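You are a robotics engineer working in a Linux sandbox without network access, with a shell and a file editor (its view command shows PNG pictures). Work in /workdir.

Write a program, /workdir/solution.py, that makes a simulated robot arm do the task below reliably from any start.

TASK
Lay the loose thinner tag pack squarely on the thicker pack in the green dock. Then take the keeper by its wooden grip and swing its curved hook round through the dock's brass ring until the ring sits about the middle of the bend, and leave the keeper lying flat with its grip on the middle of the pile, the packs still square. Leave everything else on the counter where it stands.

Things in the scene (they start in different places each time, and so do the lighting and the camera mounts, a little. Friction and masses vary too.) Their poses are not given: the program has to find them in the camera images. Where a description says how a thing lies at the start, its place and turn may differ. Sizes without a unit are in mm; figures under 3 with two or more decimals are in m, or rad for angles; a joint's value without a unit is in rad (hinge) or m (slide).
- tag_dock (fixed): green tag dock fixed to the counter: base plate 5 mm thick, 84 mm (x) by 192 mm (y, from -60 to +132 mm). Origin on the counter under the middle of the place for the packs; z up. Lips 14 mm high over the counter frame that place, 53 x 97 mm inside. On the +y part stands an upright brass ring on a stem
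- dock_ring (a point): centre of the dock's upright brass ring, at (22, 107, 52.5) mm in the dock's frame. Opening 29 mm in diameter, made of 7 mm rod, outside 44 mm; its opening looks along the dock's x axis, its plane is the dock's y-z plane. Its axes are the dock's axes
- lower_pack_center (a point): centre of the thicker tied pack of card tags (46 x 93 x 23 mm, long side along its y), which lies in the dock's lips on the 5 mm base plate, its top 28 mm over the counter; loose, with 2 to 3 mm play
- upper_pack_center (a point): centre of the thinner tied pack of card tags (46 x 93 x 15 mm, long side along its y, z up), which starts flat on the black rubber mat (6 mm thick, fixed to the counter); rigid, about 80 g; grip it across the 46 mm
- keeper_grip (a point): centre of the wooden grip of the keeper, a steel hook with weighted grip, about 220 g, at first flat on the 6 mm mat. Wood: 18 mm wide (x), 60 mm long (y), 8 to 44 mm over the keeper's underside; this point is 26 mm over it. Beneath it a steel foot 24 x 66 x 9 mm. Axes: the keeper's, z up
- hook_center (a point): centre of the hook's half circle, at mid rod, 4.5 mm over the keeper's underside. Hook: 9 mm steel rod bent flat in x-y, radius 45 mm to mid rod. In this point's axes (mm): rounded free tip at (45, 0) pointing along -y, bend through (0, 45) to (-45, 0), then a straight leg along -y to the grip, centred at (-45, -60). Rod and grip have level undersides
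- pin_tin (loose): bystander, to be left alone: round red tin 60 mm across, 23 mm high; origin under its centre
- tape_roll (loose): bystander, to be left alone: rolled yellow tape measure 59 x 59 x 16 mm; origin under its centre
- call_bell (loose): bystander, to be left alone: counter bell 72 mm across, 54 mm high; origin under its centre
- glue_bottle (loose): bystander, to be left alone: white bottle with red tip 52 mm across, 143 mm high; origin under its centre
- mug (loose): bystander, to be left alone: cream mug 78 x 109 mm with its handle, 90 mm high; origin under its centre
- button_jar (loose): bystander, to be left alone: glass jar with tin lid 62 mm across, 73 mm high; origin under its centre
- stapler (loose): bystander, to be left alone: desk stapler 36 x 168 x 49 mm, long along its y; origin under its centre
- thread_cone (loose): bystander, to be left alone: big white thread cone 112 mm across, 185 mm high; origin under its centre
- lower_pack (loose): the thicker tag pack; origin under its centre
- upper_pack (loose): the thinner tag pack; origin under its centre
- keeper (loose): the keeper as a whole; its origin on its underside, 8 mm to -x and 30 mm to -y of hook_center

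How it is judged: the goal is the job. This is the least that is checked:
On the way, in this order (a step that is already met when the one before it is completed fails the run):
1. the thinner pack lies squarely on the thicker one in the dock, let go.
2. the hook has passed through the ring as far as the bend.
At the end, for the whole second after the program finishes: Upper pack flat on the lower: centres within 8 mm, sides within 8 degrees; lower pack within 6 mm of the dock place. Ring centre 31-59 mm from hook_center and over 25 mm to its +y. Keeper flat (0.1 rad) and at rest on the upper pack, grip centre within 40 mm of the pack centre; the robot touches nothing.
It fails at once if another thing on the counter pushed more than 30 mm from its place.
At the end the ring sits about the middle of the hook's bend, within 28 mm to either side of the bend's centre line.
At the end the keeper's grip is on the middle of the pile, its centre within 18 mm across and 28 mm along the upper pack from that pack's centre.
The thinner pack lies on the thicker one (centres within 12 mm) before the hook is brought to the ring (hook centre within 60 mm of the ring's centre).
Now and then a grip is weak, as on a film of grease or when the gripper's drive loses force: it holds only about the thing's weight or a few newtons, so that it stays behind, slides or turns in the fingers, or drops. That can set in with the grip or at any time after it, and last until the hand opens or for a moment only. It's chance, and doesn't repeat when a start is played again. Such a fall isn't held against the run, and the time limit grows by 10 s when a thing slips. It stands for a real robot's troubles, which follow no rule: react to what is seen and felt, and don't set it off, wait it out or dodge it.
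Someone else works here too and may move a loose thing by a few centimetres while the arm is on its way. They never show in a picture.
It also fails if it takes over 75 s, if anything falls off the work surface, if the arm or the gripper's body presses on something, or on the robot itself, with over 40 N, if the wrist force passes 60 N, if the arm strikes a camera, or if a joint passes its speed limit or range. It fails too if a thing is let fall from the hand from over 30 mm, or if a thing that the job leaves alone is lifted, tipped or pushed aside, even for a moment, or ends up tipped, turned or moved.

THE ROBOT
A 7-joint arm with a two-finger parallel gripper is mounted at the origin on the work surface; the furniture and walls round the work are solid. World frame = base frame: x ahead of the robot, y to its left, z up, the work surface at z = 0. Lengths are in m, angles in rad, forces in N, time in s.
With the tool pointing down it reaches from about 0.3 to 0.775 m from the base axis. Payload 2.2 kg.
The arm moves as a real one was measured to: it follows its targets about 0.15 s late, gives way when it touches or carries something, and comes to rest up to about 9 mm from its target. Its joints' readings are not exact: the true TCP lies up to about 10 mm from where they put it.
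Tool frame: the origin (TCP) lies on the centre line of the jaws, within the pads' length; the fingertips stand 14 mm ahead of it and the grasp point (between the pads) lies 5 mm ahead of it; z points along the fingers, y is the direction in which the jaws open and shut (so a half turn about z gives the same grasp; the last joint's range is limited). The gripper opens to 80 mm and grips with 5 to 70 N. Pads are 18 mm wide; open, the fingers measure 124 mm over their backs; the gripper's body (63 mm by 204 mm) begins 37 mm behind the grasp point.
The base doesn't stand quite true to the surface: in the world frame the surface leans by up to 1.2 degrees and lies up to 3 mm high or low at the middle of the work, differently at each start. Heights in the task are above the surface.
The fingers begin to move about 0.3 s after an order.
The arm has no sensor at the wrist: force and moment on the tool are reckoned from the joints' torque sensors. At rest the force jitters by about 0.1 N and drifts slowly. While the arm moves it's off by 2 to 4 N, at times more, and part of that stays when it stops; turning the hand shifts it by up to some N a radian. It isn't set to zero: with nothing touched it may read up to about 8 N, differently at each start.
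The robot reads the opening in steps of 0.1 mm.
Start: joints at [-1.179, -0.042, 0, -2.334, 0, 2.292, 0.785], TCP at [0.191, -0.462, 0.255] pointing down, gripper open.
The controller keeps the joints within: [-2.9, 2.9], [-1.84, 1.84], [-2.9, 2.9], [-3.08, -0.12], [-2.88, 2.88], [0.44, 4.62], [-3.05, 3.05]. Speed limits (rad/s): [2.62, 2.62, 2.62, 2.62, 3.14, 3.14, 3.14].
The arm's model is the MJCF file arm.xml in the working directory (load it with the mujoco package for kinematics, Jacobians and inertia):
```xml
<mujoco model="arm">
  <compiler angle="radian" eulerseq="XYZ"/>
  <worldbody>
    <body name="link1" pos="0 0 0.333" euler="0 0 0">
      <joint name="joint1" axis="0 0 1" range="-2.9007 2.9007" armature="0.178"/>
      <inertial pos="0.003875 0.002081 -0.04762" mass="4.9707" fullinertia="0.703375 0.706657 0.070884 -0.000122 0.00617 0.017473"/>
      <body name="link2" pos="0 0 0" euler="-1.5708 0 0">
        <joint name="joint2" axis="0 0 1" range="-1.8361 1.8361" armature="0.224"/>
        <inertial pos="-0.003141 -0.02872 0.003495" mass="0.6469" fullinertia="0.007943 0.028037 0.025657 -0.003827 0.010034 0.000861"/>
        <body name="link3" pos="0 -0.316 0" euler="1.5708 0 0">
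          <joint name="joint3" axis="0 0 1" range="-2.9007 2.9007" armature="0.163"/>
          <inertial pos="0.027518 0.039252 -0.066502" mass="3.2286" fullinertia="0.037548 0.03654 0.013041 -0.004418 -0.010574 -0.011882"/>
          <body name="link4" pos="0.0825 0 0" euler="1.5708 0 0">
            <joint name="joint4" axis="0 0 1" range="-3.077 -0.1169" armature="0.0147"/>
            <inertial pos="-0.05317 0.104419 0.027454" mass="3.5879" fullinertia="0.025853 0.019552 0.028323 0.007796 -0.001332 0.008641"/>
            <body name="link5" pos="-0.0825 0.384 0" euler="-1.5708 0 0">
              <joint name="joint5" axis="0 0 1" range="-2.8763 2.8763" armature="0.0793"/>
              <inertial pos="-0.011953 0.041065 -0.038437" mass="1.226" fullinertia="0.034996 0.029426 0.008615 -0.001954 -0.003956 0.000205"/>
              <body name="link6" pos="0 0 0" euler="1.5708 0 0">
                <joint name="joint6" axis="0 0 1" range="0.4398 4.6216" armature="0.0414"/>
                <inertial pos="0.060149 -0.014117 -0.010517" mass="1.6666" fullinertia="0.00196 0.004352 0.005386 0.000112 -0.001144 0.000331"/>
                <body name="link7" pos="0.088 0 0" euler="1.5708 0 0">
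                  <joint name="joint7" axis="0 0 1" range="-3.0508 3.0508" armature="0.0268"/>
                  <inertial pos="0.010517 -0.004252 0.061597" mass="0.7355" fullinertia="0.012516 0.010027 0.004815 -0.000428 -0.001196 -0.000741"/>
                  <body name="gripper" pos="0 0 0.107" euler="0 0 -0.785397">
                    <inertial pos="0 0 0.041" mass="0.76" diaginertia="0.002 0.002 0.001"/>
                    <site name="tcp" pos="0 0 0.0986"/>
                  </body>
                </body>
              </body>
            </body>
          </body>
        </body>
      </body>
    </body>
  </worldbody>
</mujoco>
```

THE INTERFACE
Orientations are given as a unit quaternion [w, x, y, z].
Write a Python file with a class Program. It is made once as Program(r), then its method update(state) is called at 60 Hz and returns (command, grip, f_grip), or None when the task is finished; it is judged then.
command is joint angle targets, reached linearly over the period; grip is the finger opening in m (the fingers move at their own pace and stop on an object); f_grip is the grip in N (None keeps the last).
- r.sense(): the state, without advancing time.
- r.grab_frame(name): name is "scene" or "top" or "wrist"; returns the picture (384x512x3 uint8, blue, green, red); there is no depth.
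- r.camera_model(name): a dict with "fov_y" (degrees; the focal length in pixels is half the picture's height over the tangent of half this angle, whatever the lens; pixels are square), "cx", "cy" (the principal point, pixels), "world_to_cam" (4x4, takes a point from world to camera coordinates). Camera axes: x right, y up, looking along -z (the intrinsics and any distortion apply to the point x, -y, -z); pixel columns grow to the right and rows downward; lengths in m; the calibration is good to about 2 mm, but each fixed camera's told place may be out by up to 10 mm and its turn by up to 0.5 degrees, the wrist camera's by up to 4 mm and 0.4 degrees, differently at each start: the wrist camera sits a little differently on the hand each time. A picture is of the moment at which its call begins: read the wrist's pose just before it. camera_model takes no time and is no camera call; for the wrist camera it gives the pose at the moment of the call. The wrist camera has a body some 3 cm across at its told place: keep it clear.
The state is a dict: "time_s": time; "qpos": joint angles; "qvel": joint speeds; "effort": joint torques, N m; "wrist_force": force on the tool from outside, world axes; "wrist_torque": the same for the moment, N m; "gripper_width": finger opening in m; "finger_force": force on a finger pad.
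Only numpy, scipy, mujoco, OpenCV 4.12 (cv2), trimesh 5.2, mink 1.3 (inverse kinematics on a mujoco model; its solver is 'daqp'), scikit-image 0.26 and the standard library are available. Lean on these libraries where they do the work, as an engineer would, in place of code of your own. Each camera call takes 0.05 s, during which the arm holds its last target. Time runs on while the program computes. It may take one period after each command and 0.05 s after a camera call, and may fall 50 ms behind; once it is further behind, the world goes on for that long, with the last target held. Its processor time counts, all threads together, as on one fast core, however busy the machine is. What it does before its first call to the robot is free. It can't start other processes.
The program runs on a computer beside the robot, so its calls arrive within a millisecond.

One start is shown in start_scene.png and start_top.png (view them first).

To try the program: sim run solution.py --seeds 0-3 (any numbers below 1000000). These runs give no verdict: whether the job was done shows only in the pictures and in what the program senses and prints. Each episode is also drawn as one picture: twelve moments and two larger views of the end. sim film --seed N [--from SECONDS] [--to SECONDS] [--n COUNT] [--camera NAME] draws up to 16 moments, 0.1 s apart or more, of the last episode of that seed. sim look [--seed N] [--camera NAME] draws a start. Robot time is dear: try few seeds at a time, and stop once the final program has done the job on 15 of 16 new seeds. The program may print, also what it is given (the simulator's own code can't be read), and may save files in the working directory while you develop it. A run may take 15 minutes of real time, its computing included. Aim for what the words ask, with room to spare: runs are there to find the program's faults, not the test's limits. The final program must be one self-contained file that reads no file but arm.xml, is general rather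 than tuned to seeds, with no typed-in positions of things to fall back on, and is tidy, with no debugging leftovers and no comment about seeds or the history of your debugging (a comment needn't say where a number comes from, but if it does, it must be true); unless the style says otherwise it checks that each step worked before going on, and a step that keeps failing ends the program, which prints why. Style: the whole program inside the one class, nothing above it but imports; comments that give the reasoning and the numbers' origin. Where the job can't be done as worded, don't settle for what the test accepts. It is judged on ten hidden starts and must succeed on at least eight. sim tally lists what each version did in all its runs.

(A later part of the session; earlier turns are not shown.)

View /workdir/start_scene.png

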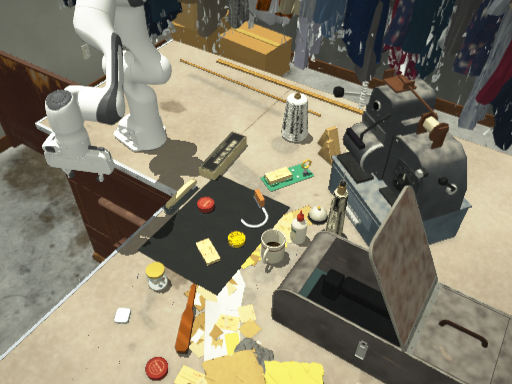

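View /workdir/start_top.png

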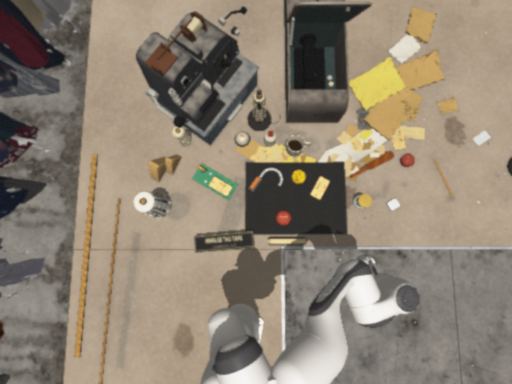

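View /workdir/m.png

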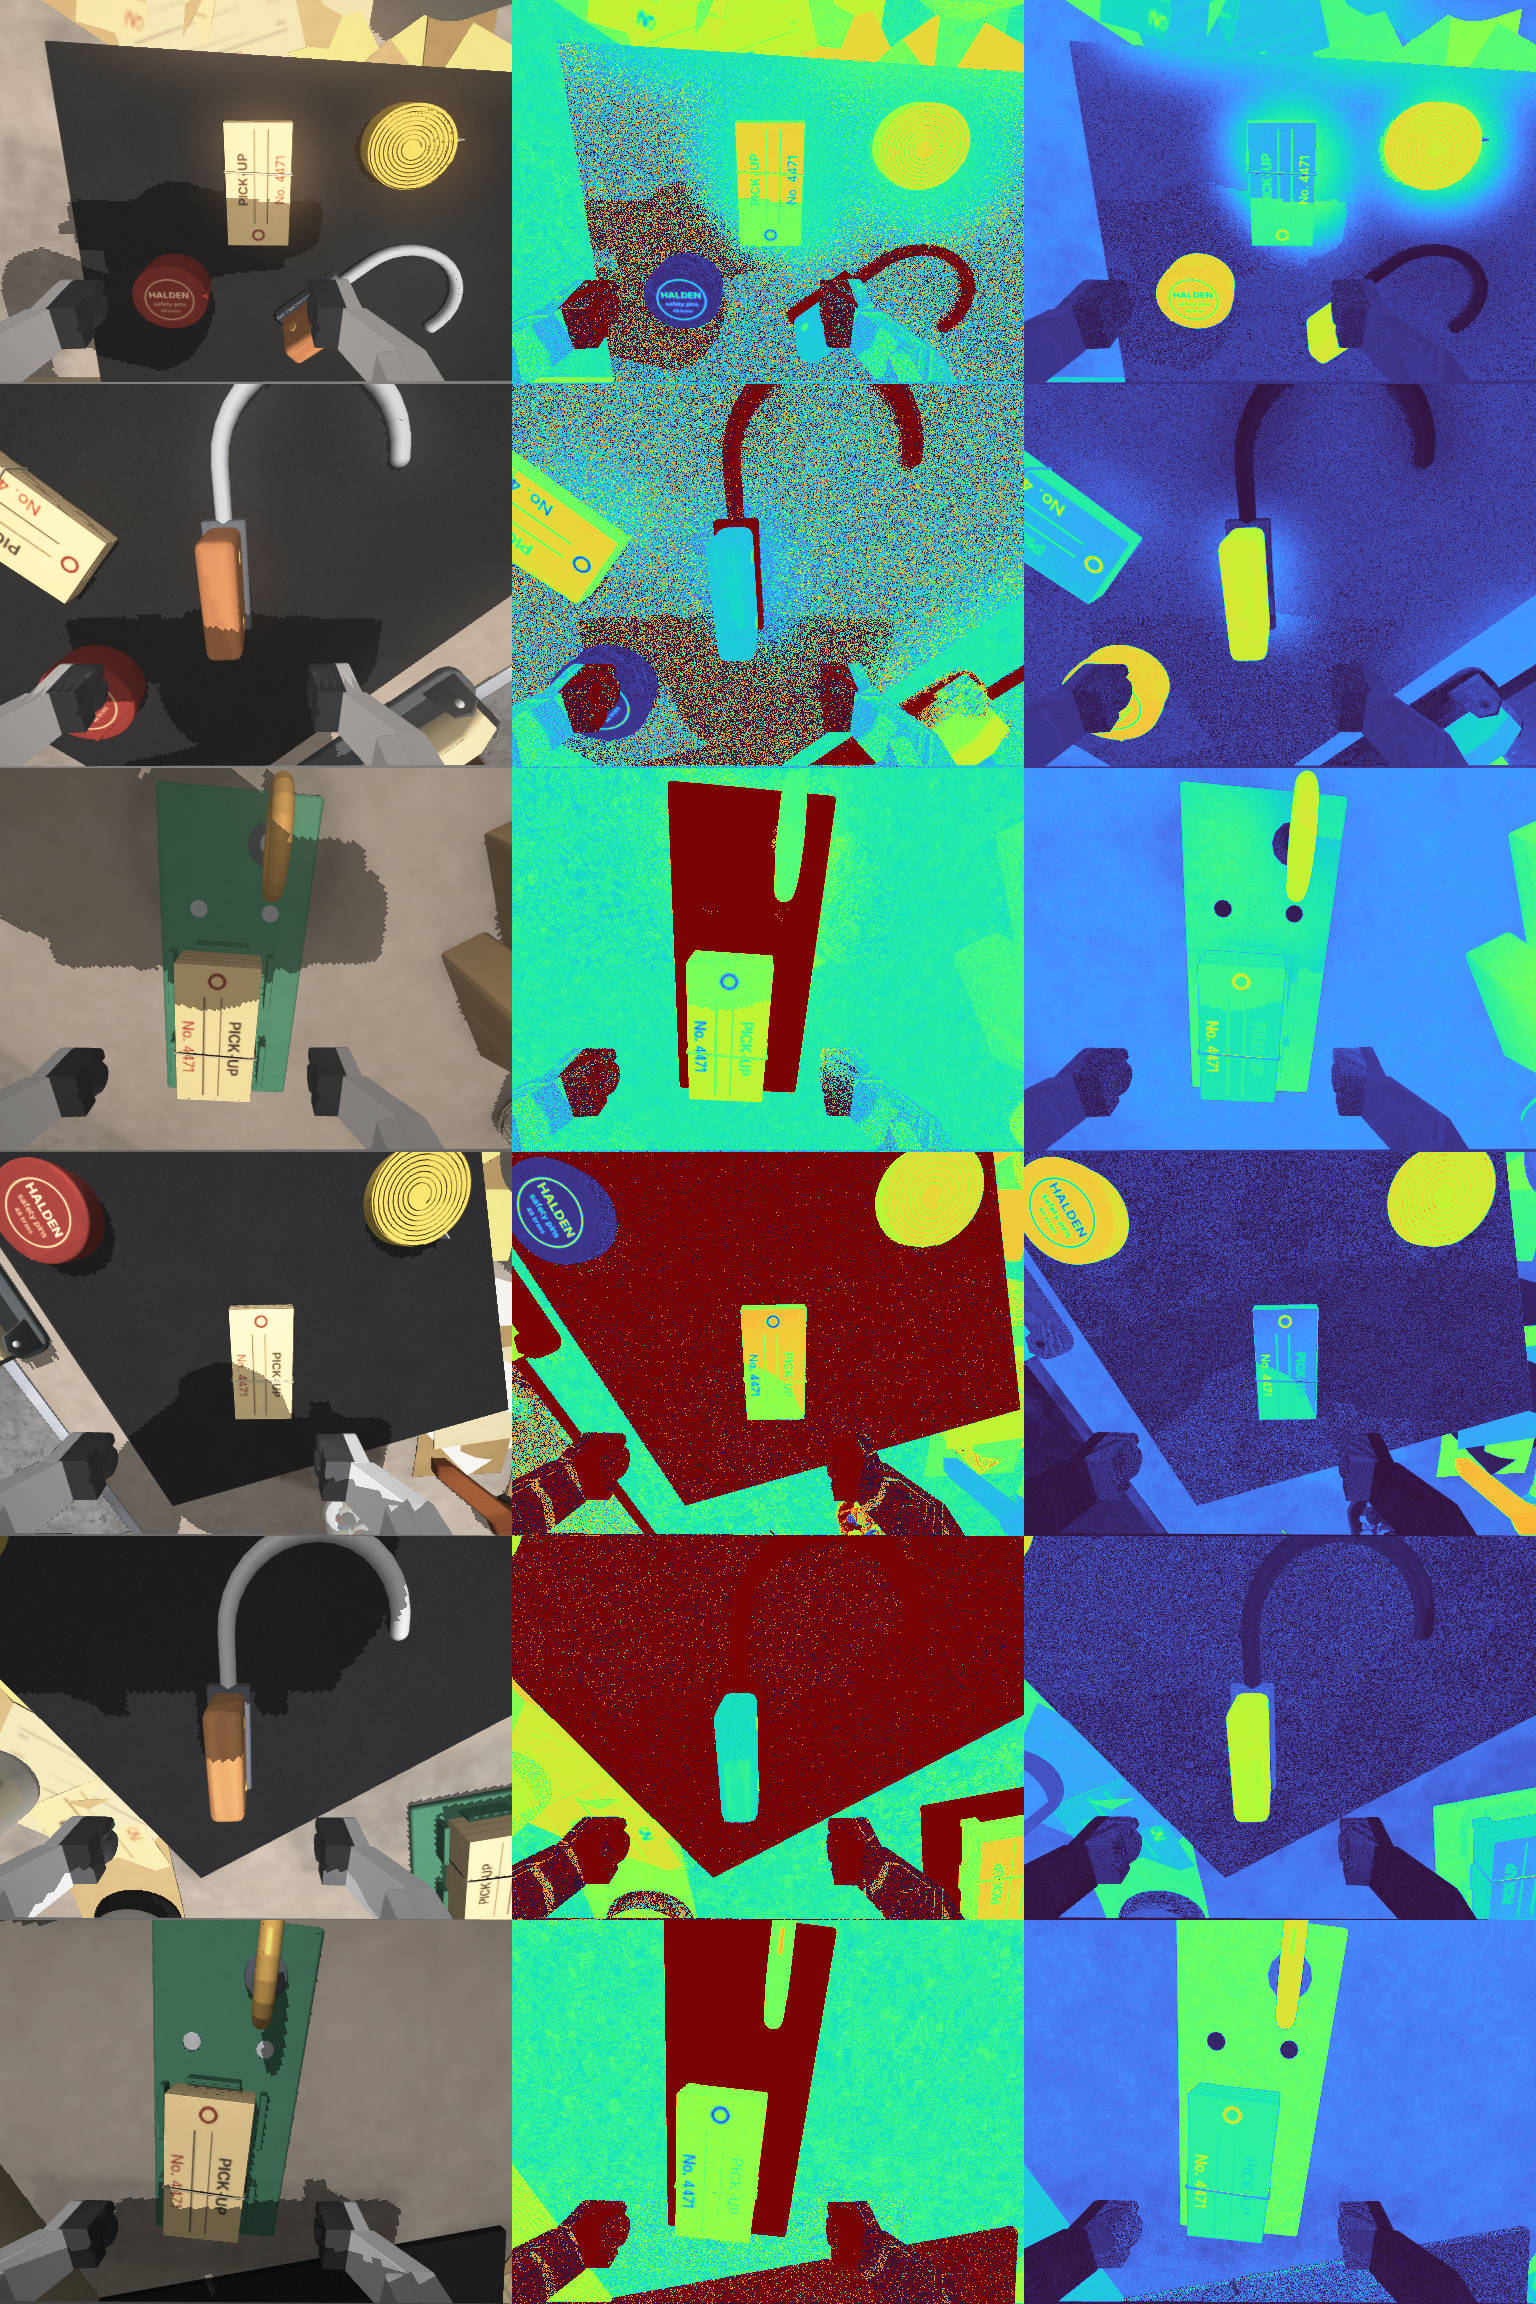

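```bash
cd /workdir; for s in $(seq 10 25); do sim look --seed $s --camera wrist; done >/dev/null; for s in $(seq 10 25); do sim look --seed $s --camera top; done > /dev/null; cat > dev/t4.py <<'E'
import cv2,numpy as np,pickle
np.set_printoptions(precision=2,suppress=True,linewidth=200)
W=[cv2.imread(f'pics/look_{i}.png') for i in range(9,25)];T=[cv2.imread(f'pics/look_{i}.png') for i in range(25,41)]
def ch(p):
    p=np.median(p.reshape(-1,3),0);return np.array([np.log(p[2]/p[1]),np.log(p[1]/p[0]),p.max()])
for w,t in zip(W,T): print('finger',ch(w[345:375,385:410]),'counter',ch(w[10:40,90:140]),'mat',ch(w[150:200,10:50]),'| top counter',ch(t[270:300,130:190]),'mat',ch(t[168:230,250:340]))
cv2.imwrite('m.png',np.vstack([np.hstack([cv2.resize(t[110:260,120:390],None,fx=1.8,fy=1.8) for t in T[i:i+4]]) for i in range(0,16,4)]))
cv2.imwrite('m2.png',np.vstack([np.hstack([cv2.resize(t,None,fx=.6,fy=.6) for t in W[i:i+4]]) for i in range(0,16,4)]))
for fn,L in (('data/p1_21322419.pk',[('pack1',250,135,'card'),('pack1',275,225,'cardsh'),('pack1',212,150,'bloom'),('k2',218,190,'wood'),('k2',222,260,'woodsh'),('k2',221,80,'steel'),('d2',296,40,'brass'),('d2',285,100,'brass'),('d2',200,80,'green'),('d2',100,100,'counter'),('d2',400,360,'finger'),('d2',240,215,'card'),('d2',220,192,'cardside'),('pack1',382,130,'tape')]),('data/p1_21324456.pk',[('pack1',280,170,'card'),('pack1',255,258,'cardsh'),('k2',225,250,'wood'),('k2',222,190,'woodsh'),('k2',227,90,'steel'),('survey',150,45,'wood'),('d2',267,20,'brass'),('d2',262,90,'brass'),('d2',200,80,'green'),('d2',100,100,'counter'),('d2',400,360,'finger'),('d2',235,195,'card')])):
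    fr=pickle.load(open(fn,'rb'))[0];print((np.linalg.inv(fr[2]['T'])@np.linalg.inv(fr[2]['c']['world_to_cam']))[:3,3]*1e3,fr[2]['c'])
    for tag,u,v,n in L:
        im=[f for f in fr if f['tag']==tag][0]['im'];print(n,ch(im[v-2:v+3,u-2:u+3]))
E
python dev/t4.py
```

View /workdir/m.png

View /workdir/m2.png

```text
finger [  0.01   0.03 191.  ] counter [  0.08   0.11 220.  ] mat [-0.02  0.   63.  ] | top counter [  0.1    0.12 173.  ] mat [ 0.03  0.04 60.  ]
finger [  0.01  -0.01 201.  ] counter [  0.05   0.05 238.  ] mat [ 0.38 -0.04 72.  ] | top counter [  0.09   0.12 160.  ] mat [ 0.  0. 47.]
finger [ -0.02  -0.02 161.  ] counter [  0.04   0.05 236.  ] mat [-0.02 -0.02 64.  ] | top counter [  0.09   0.11 171.  ] mat [ 0.    0.02 46.  ]
finger [ -0.01  -0.02 197.  ] counter [  0.04   0.05 237.  ] mat [-0.01  0.   75.  ] | top counter [  0.08   0.11 162.  ] mat [ 0.02  0.07 59.  ]
finger [  0.01  -0.01 175.  ] counter [  0.07   0.09 224.  ] mat [ 0.03 -0.02 63.  ] | top counter [  0.11   0.13 179.  ] mat [ 0.04  0.04 52.  ]
finger [  0.01  -0.01 147.  ] counter [  0.04   0.06 237.  ] mat [-0.02  0.03 65.  ] | top counter [  0.09   0.13 185.  ] mat [ 0.05  0.11 63.  ]
finger [  0.   0. 149.] counter [  0.04   0.06 238.  ] mat [ 0.02 -0.02 67.  ] | top counter [  0.08   0.13 175.  ] mat [ 0.    0.04 50.  ]
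finger [  0.02   0.04 191.  ] counter [  0.06   0.11 239.  ] mat [ 0.    0.04 73.  ] | top counter [  0.13   0.16 151.  ] mat [ 0.06  0.12 56.  ]
finger [  0.01   0.02 182.  ] counter [  0.05   0.1  234.  ] mat [ 0.    0.04 70.  ] | top counter [  0.1    0.12 160.  ] mat [ 0.    0.04 48.  ]
finger [  0.    -0.01 185.  ] counter [  0.04   0.06 239.  ] mat [ 0.01 -0.04 76.  ] | top counter [  0.09   0.12 160.  ] mat [ 0.04  0.02 52.  ]
finger [ -0.01   0.   162.  ] counter [  0.07   0.09 190.  ] mat [ 0.02  0.02 59.  ] | top counter [ 0.07  0.1  87.  ] mat [ 0.04  0.04 54.  ]
finger [  0.    -0.01 143.  ] counter [  0.04   0.06 236.  ] mat [ 0.01 -0.04 73.  ] | top counter [  0.09   0.11 164.  ] mat [ 0.05  0.04 58.  ]
finger [  0.     0.01 152.  ] counter [  0.04   0.08 240.  ] mat [ 0.02 -0.02 66.  ] | top counter [  0.12   0.12 189.  ] mat [ 0.04  0.   51.  ]
finger [  0.03   0.03 188.  ] counter [  0.07   0.11 238.  ] mat [ 0.02  0.05 60.  ] | top counter [  0.11   0.15 146.  ] mat [ 0.    0.05 42.  ]
finger [  0.    -0.02 120.  ] counter [  0.04   0.05 238.  ] mat [-0.02 -0.03 64.  ] | top counter [  0.1    0.11 168.  ] mat [ 0.06  0.06 54.  ]
finger [  0.01   0.01 186.  ] counter [  0.07   0.1  221.  ] mat [ 0.  0. 65.] | top counter [  0.1    0.12 160.  ] mat [ 0.07  0.09 62.  ]
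[ 75.84  17.27 -78.95] {'fov_y': 67.8477738379328, 'cx': 257.56196370520036, 'cy': 189.5181853725001, 'world_to_cam': array([[-0.92, -0.38, -0.  , -0.02],
       [ 0.36, -0.87, -0.35, -0.42],
       [ 0.13, -0.32,  0.94, -0.51],
       [ 0.  ,  0.  ,  0.  ,  1.  ]])}
card [  0.03   0.24 254.  ]
cardsh [  0.16   0.33 180.  ]
bloom [ 0.15  0.16 80.  ]
wood [  0.39   0.43 233.  ]
woodsh [  0.42   0.42 125.  ]
steel [ -0.   0. 221.]
brass [ -0.43   0.27 147.  ]
brass [  0.25   0.54 105.  ]
green [-0.49  0.26 82.  ]
counter [ 0.1   0.11 94.  ]
finger [  0.03   0.03 123.  ]
card [  0.15   0.34 146.  ]
cardside [  0.14   0.3  107.  ]
tape [  0.1    0.75 247.  ]
[ 75.84  17.27 -78.96] {'fov_y': 67.8477738379328, 'cx': 257.56196370520036, 'cy': 189.5181853725001, 'world_to_cam': array([[-0.92, -0.38, -0.  , -0.02],
       [ 0.36, -0.87, -0.35, -0.42],
       [ 0.13, -0.32,  0.94, -0.51],
       [ 0.  ,  0.  ,  0.  ,  1.  ]])}
card [  0.02   0.18 254.  ]
cardsh [  0.12   0.32 162.  ]
wood [  0.31   0.44 239.  ]
woodsh [  0.35   0.43 129.  ]
steel [  0.    -0.03 139.  ]
wood [  0.16   0.44 253.  ]
brass [  0.1    0.64 231.  ]
brass [  0.25   0.63 118.  ]
green [ -0.55   0.24 108.  ]
counter [  0.08   0.08 136.  ]
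finger [ 0.  0. 85.]
card [  0.13   0.33 215.  ]
```

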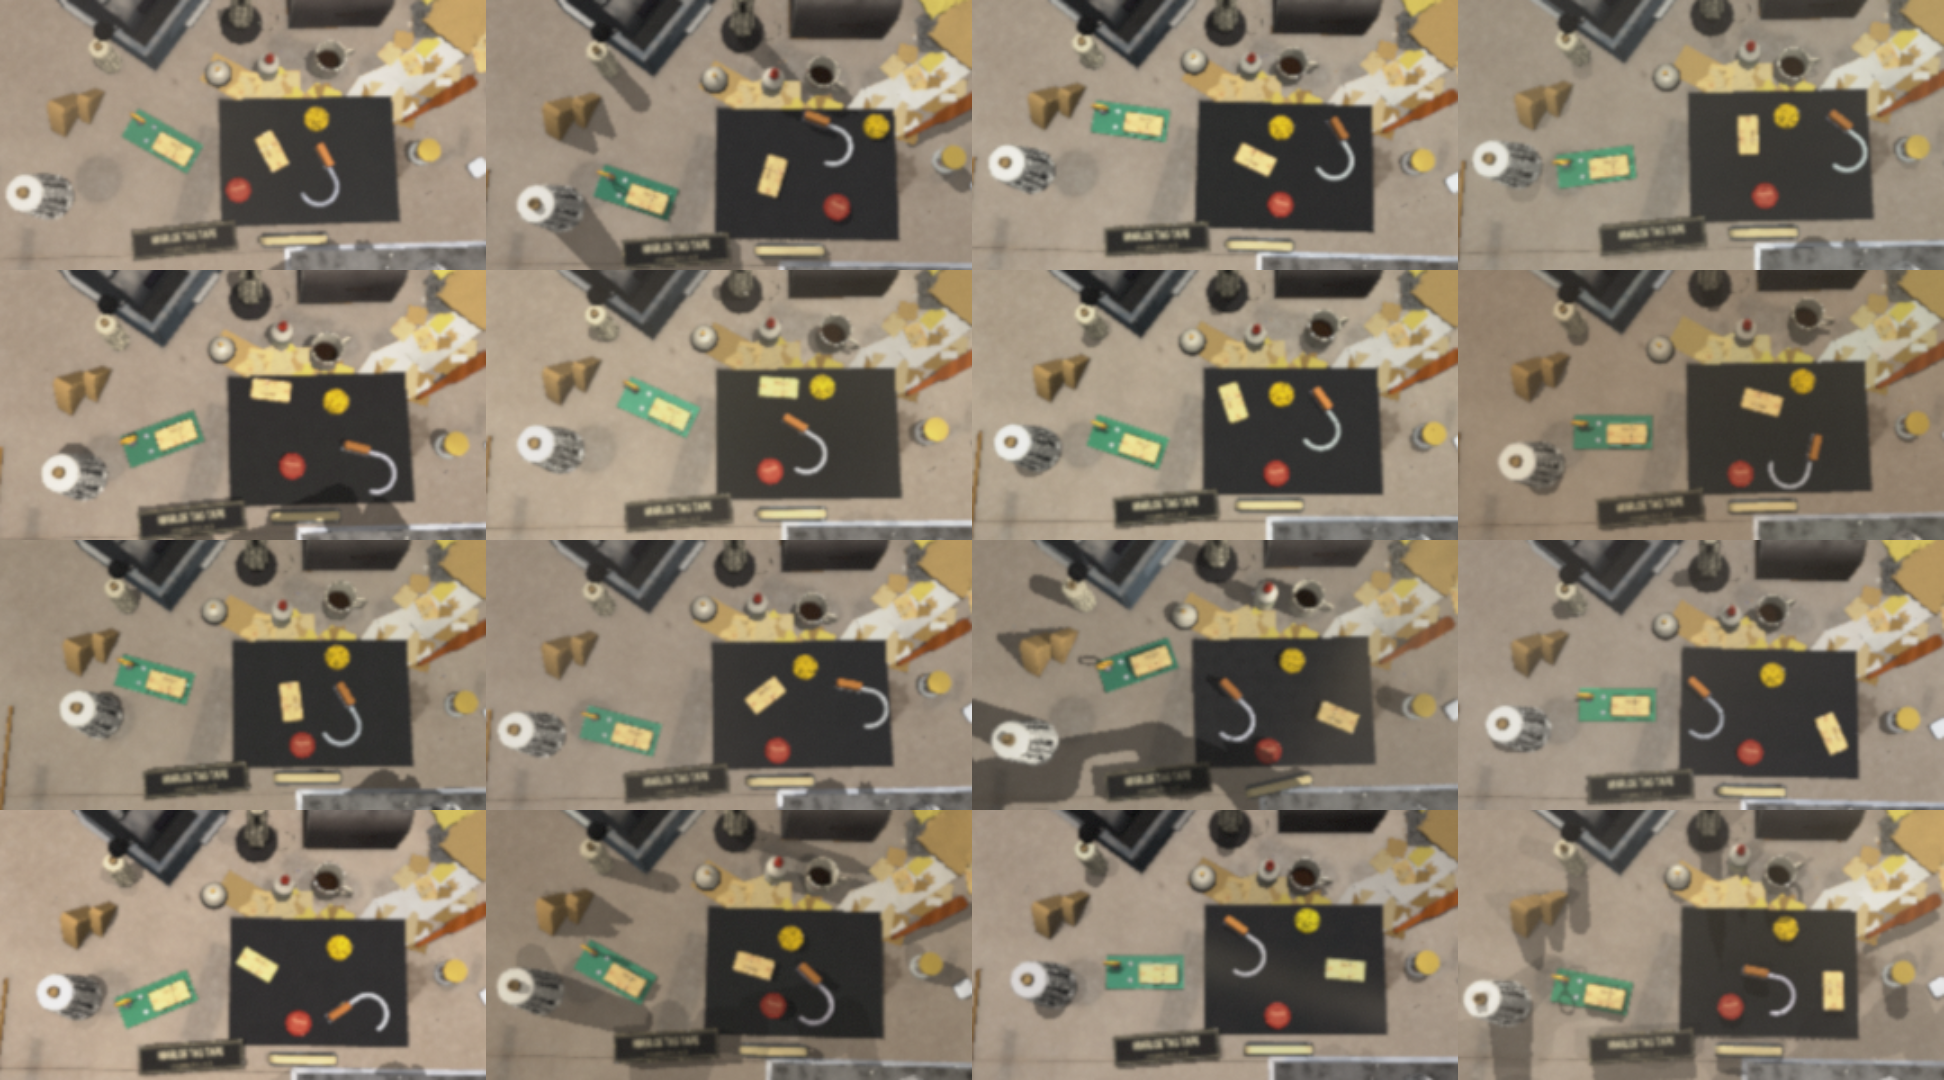

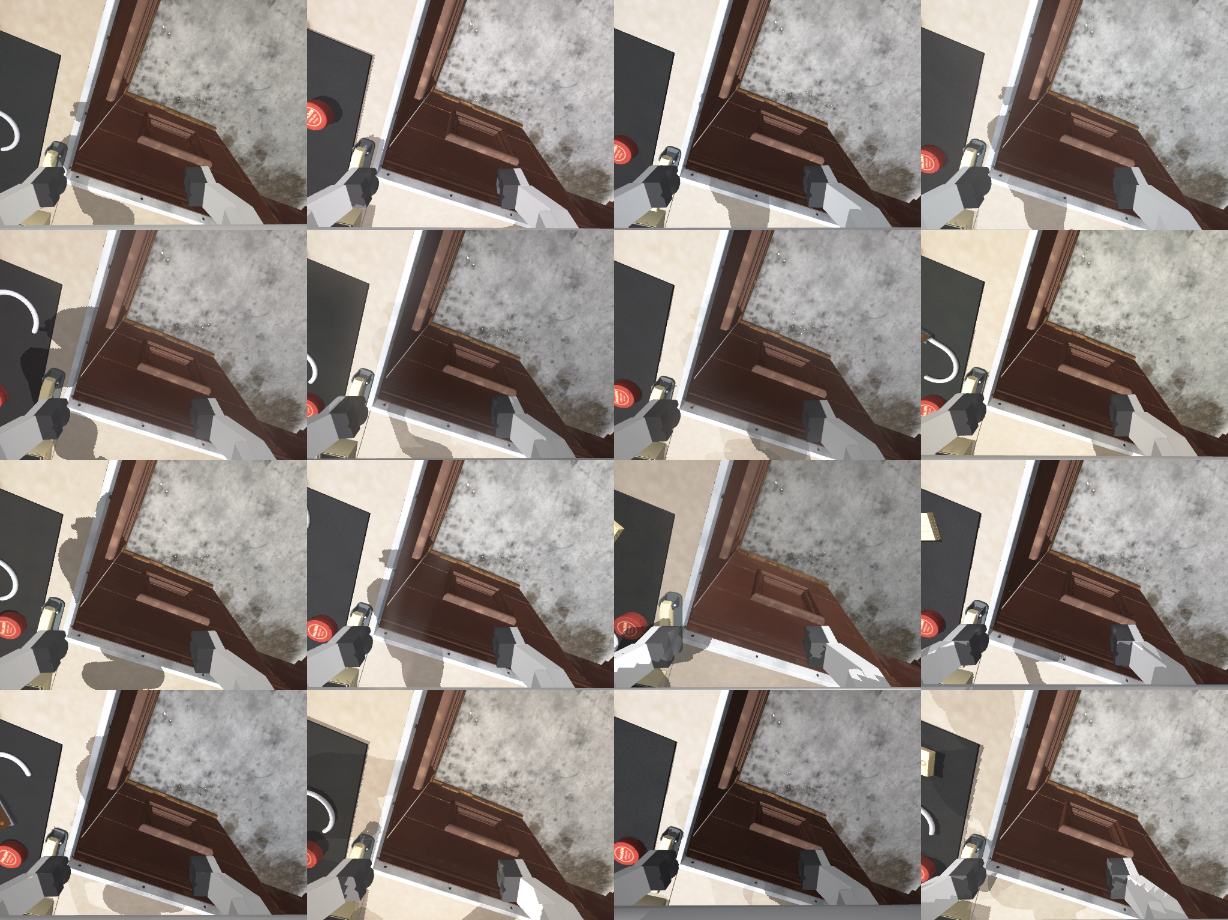

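```bash
cd /workdir; mkdir -p tops; time (for s in $(seq 100 199); do f=$(sim look --seed $s --camera top | awk '{print $2}'); mv $f tops/$s.png; done); for i in $(seq 25 40); do cp pics/look_$i.png tops/$((i-15)).png; done; python -c "
import cv2,numpy as np
T=[cv2.imread(f'tops/{i}.png') for i in (11,12,14,15,20,23)]
c=[cv2.resize(t[115:215,220:390],None,fx=5,fy=5,interpolation=cv2.INTER_CUBIC) for t in T]
cv2.imwrite('m.png',np.vstack([np.hstack(c[i:i+2]) for i in (0,2,4)]))"
```

View /workdir/m.png

```text

real	4m19.166s
user	0m2.630s
sys	0m0.655s
```

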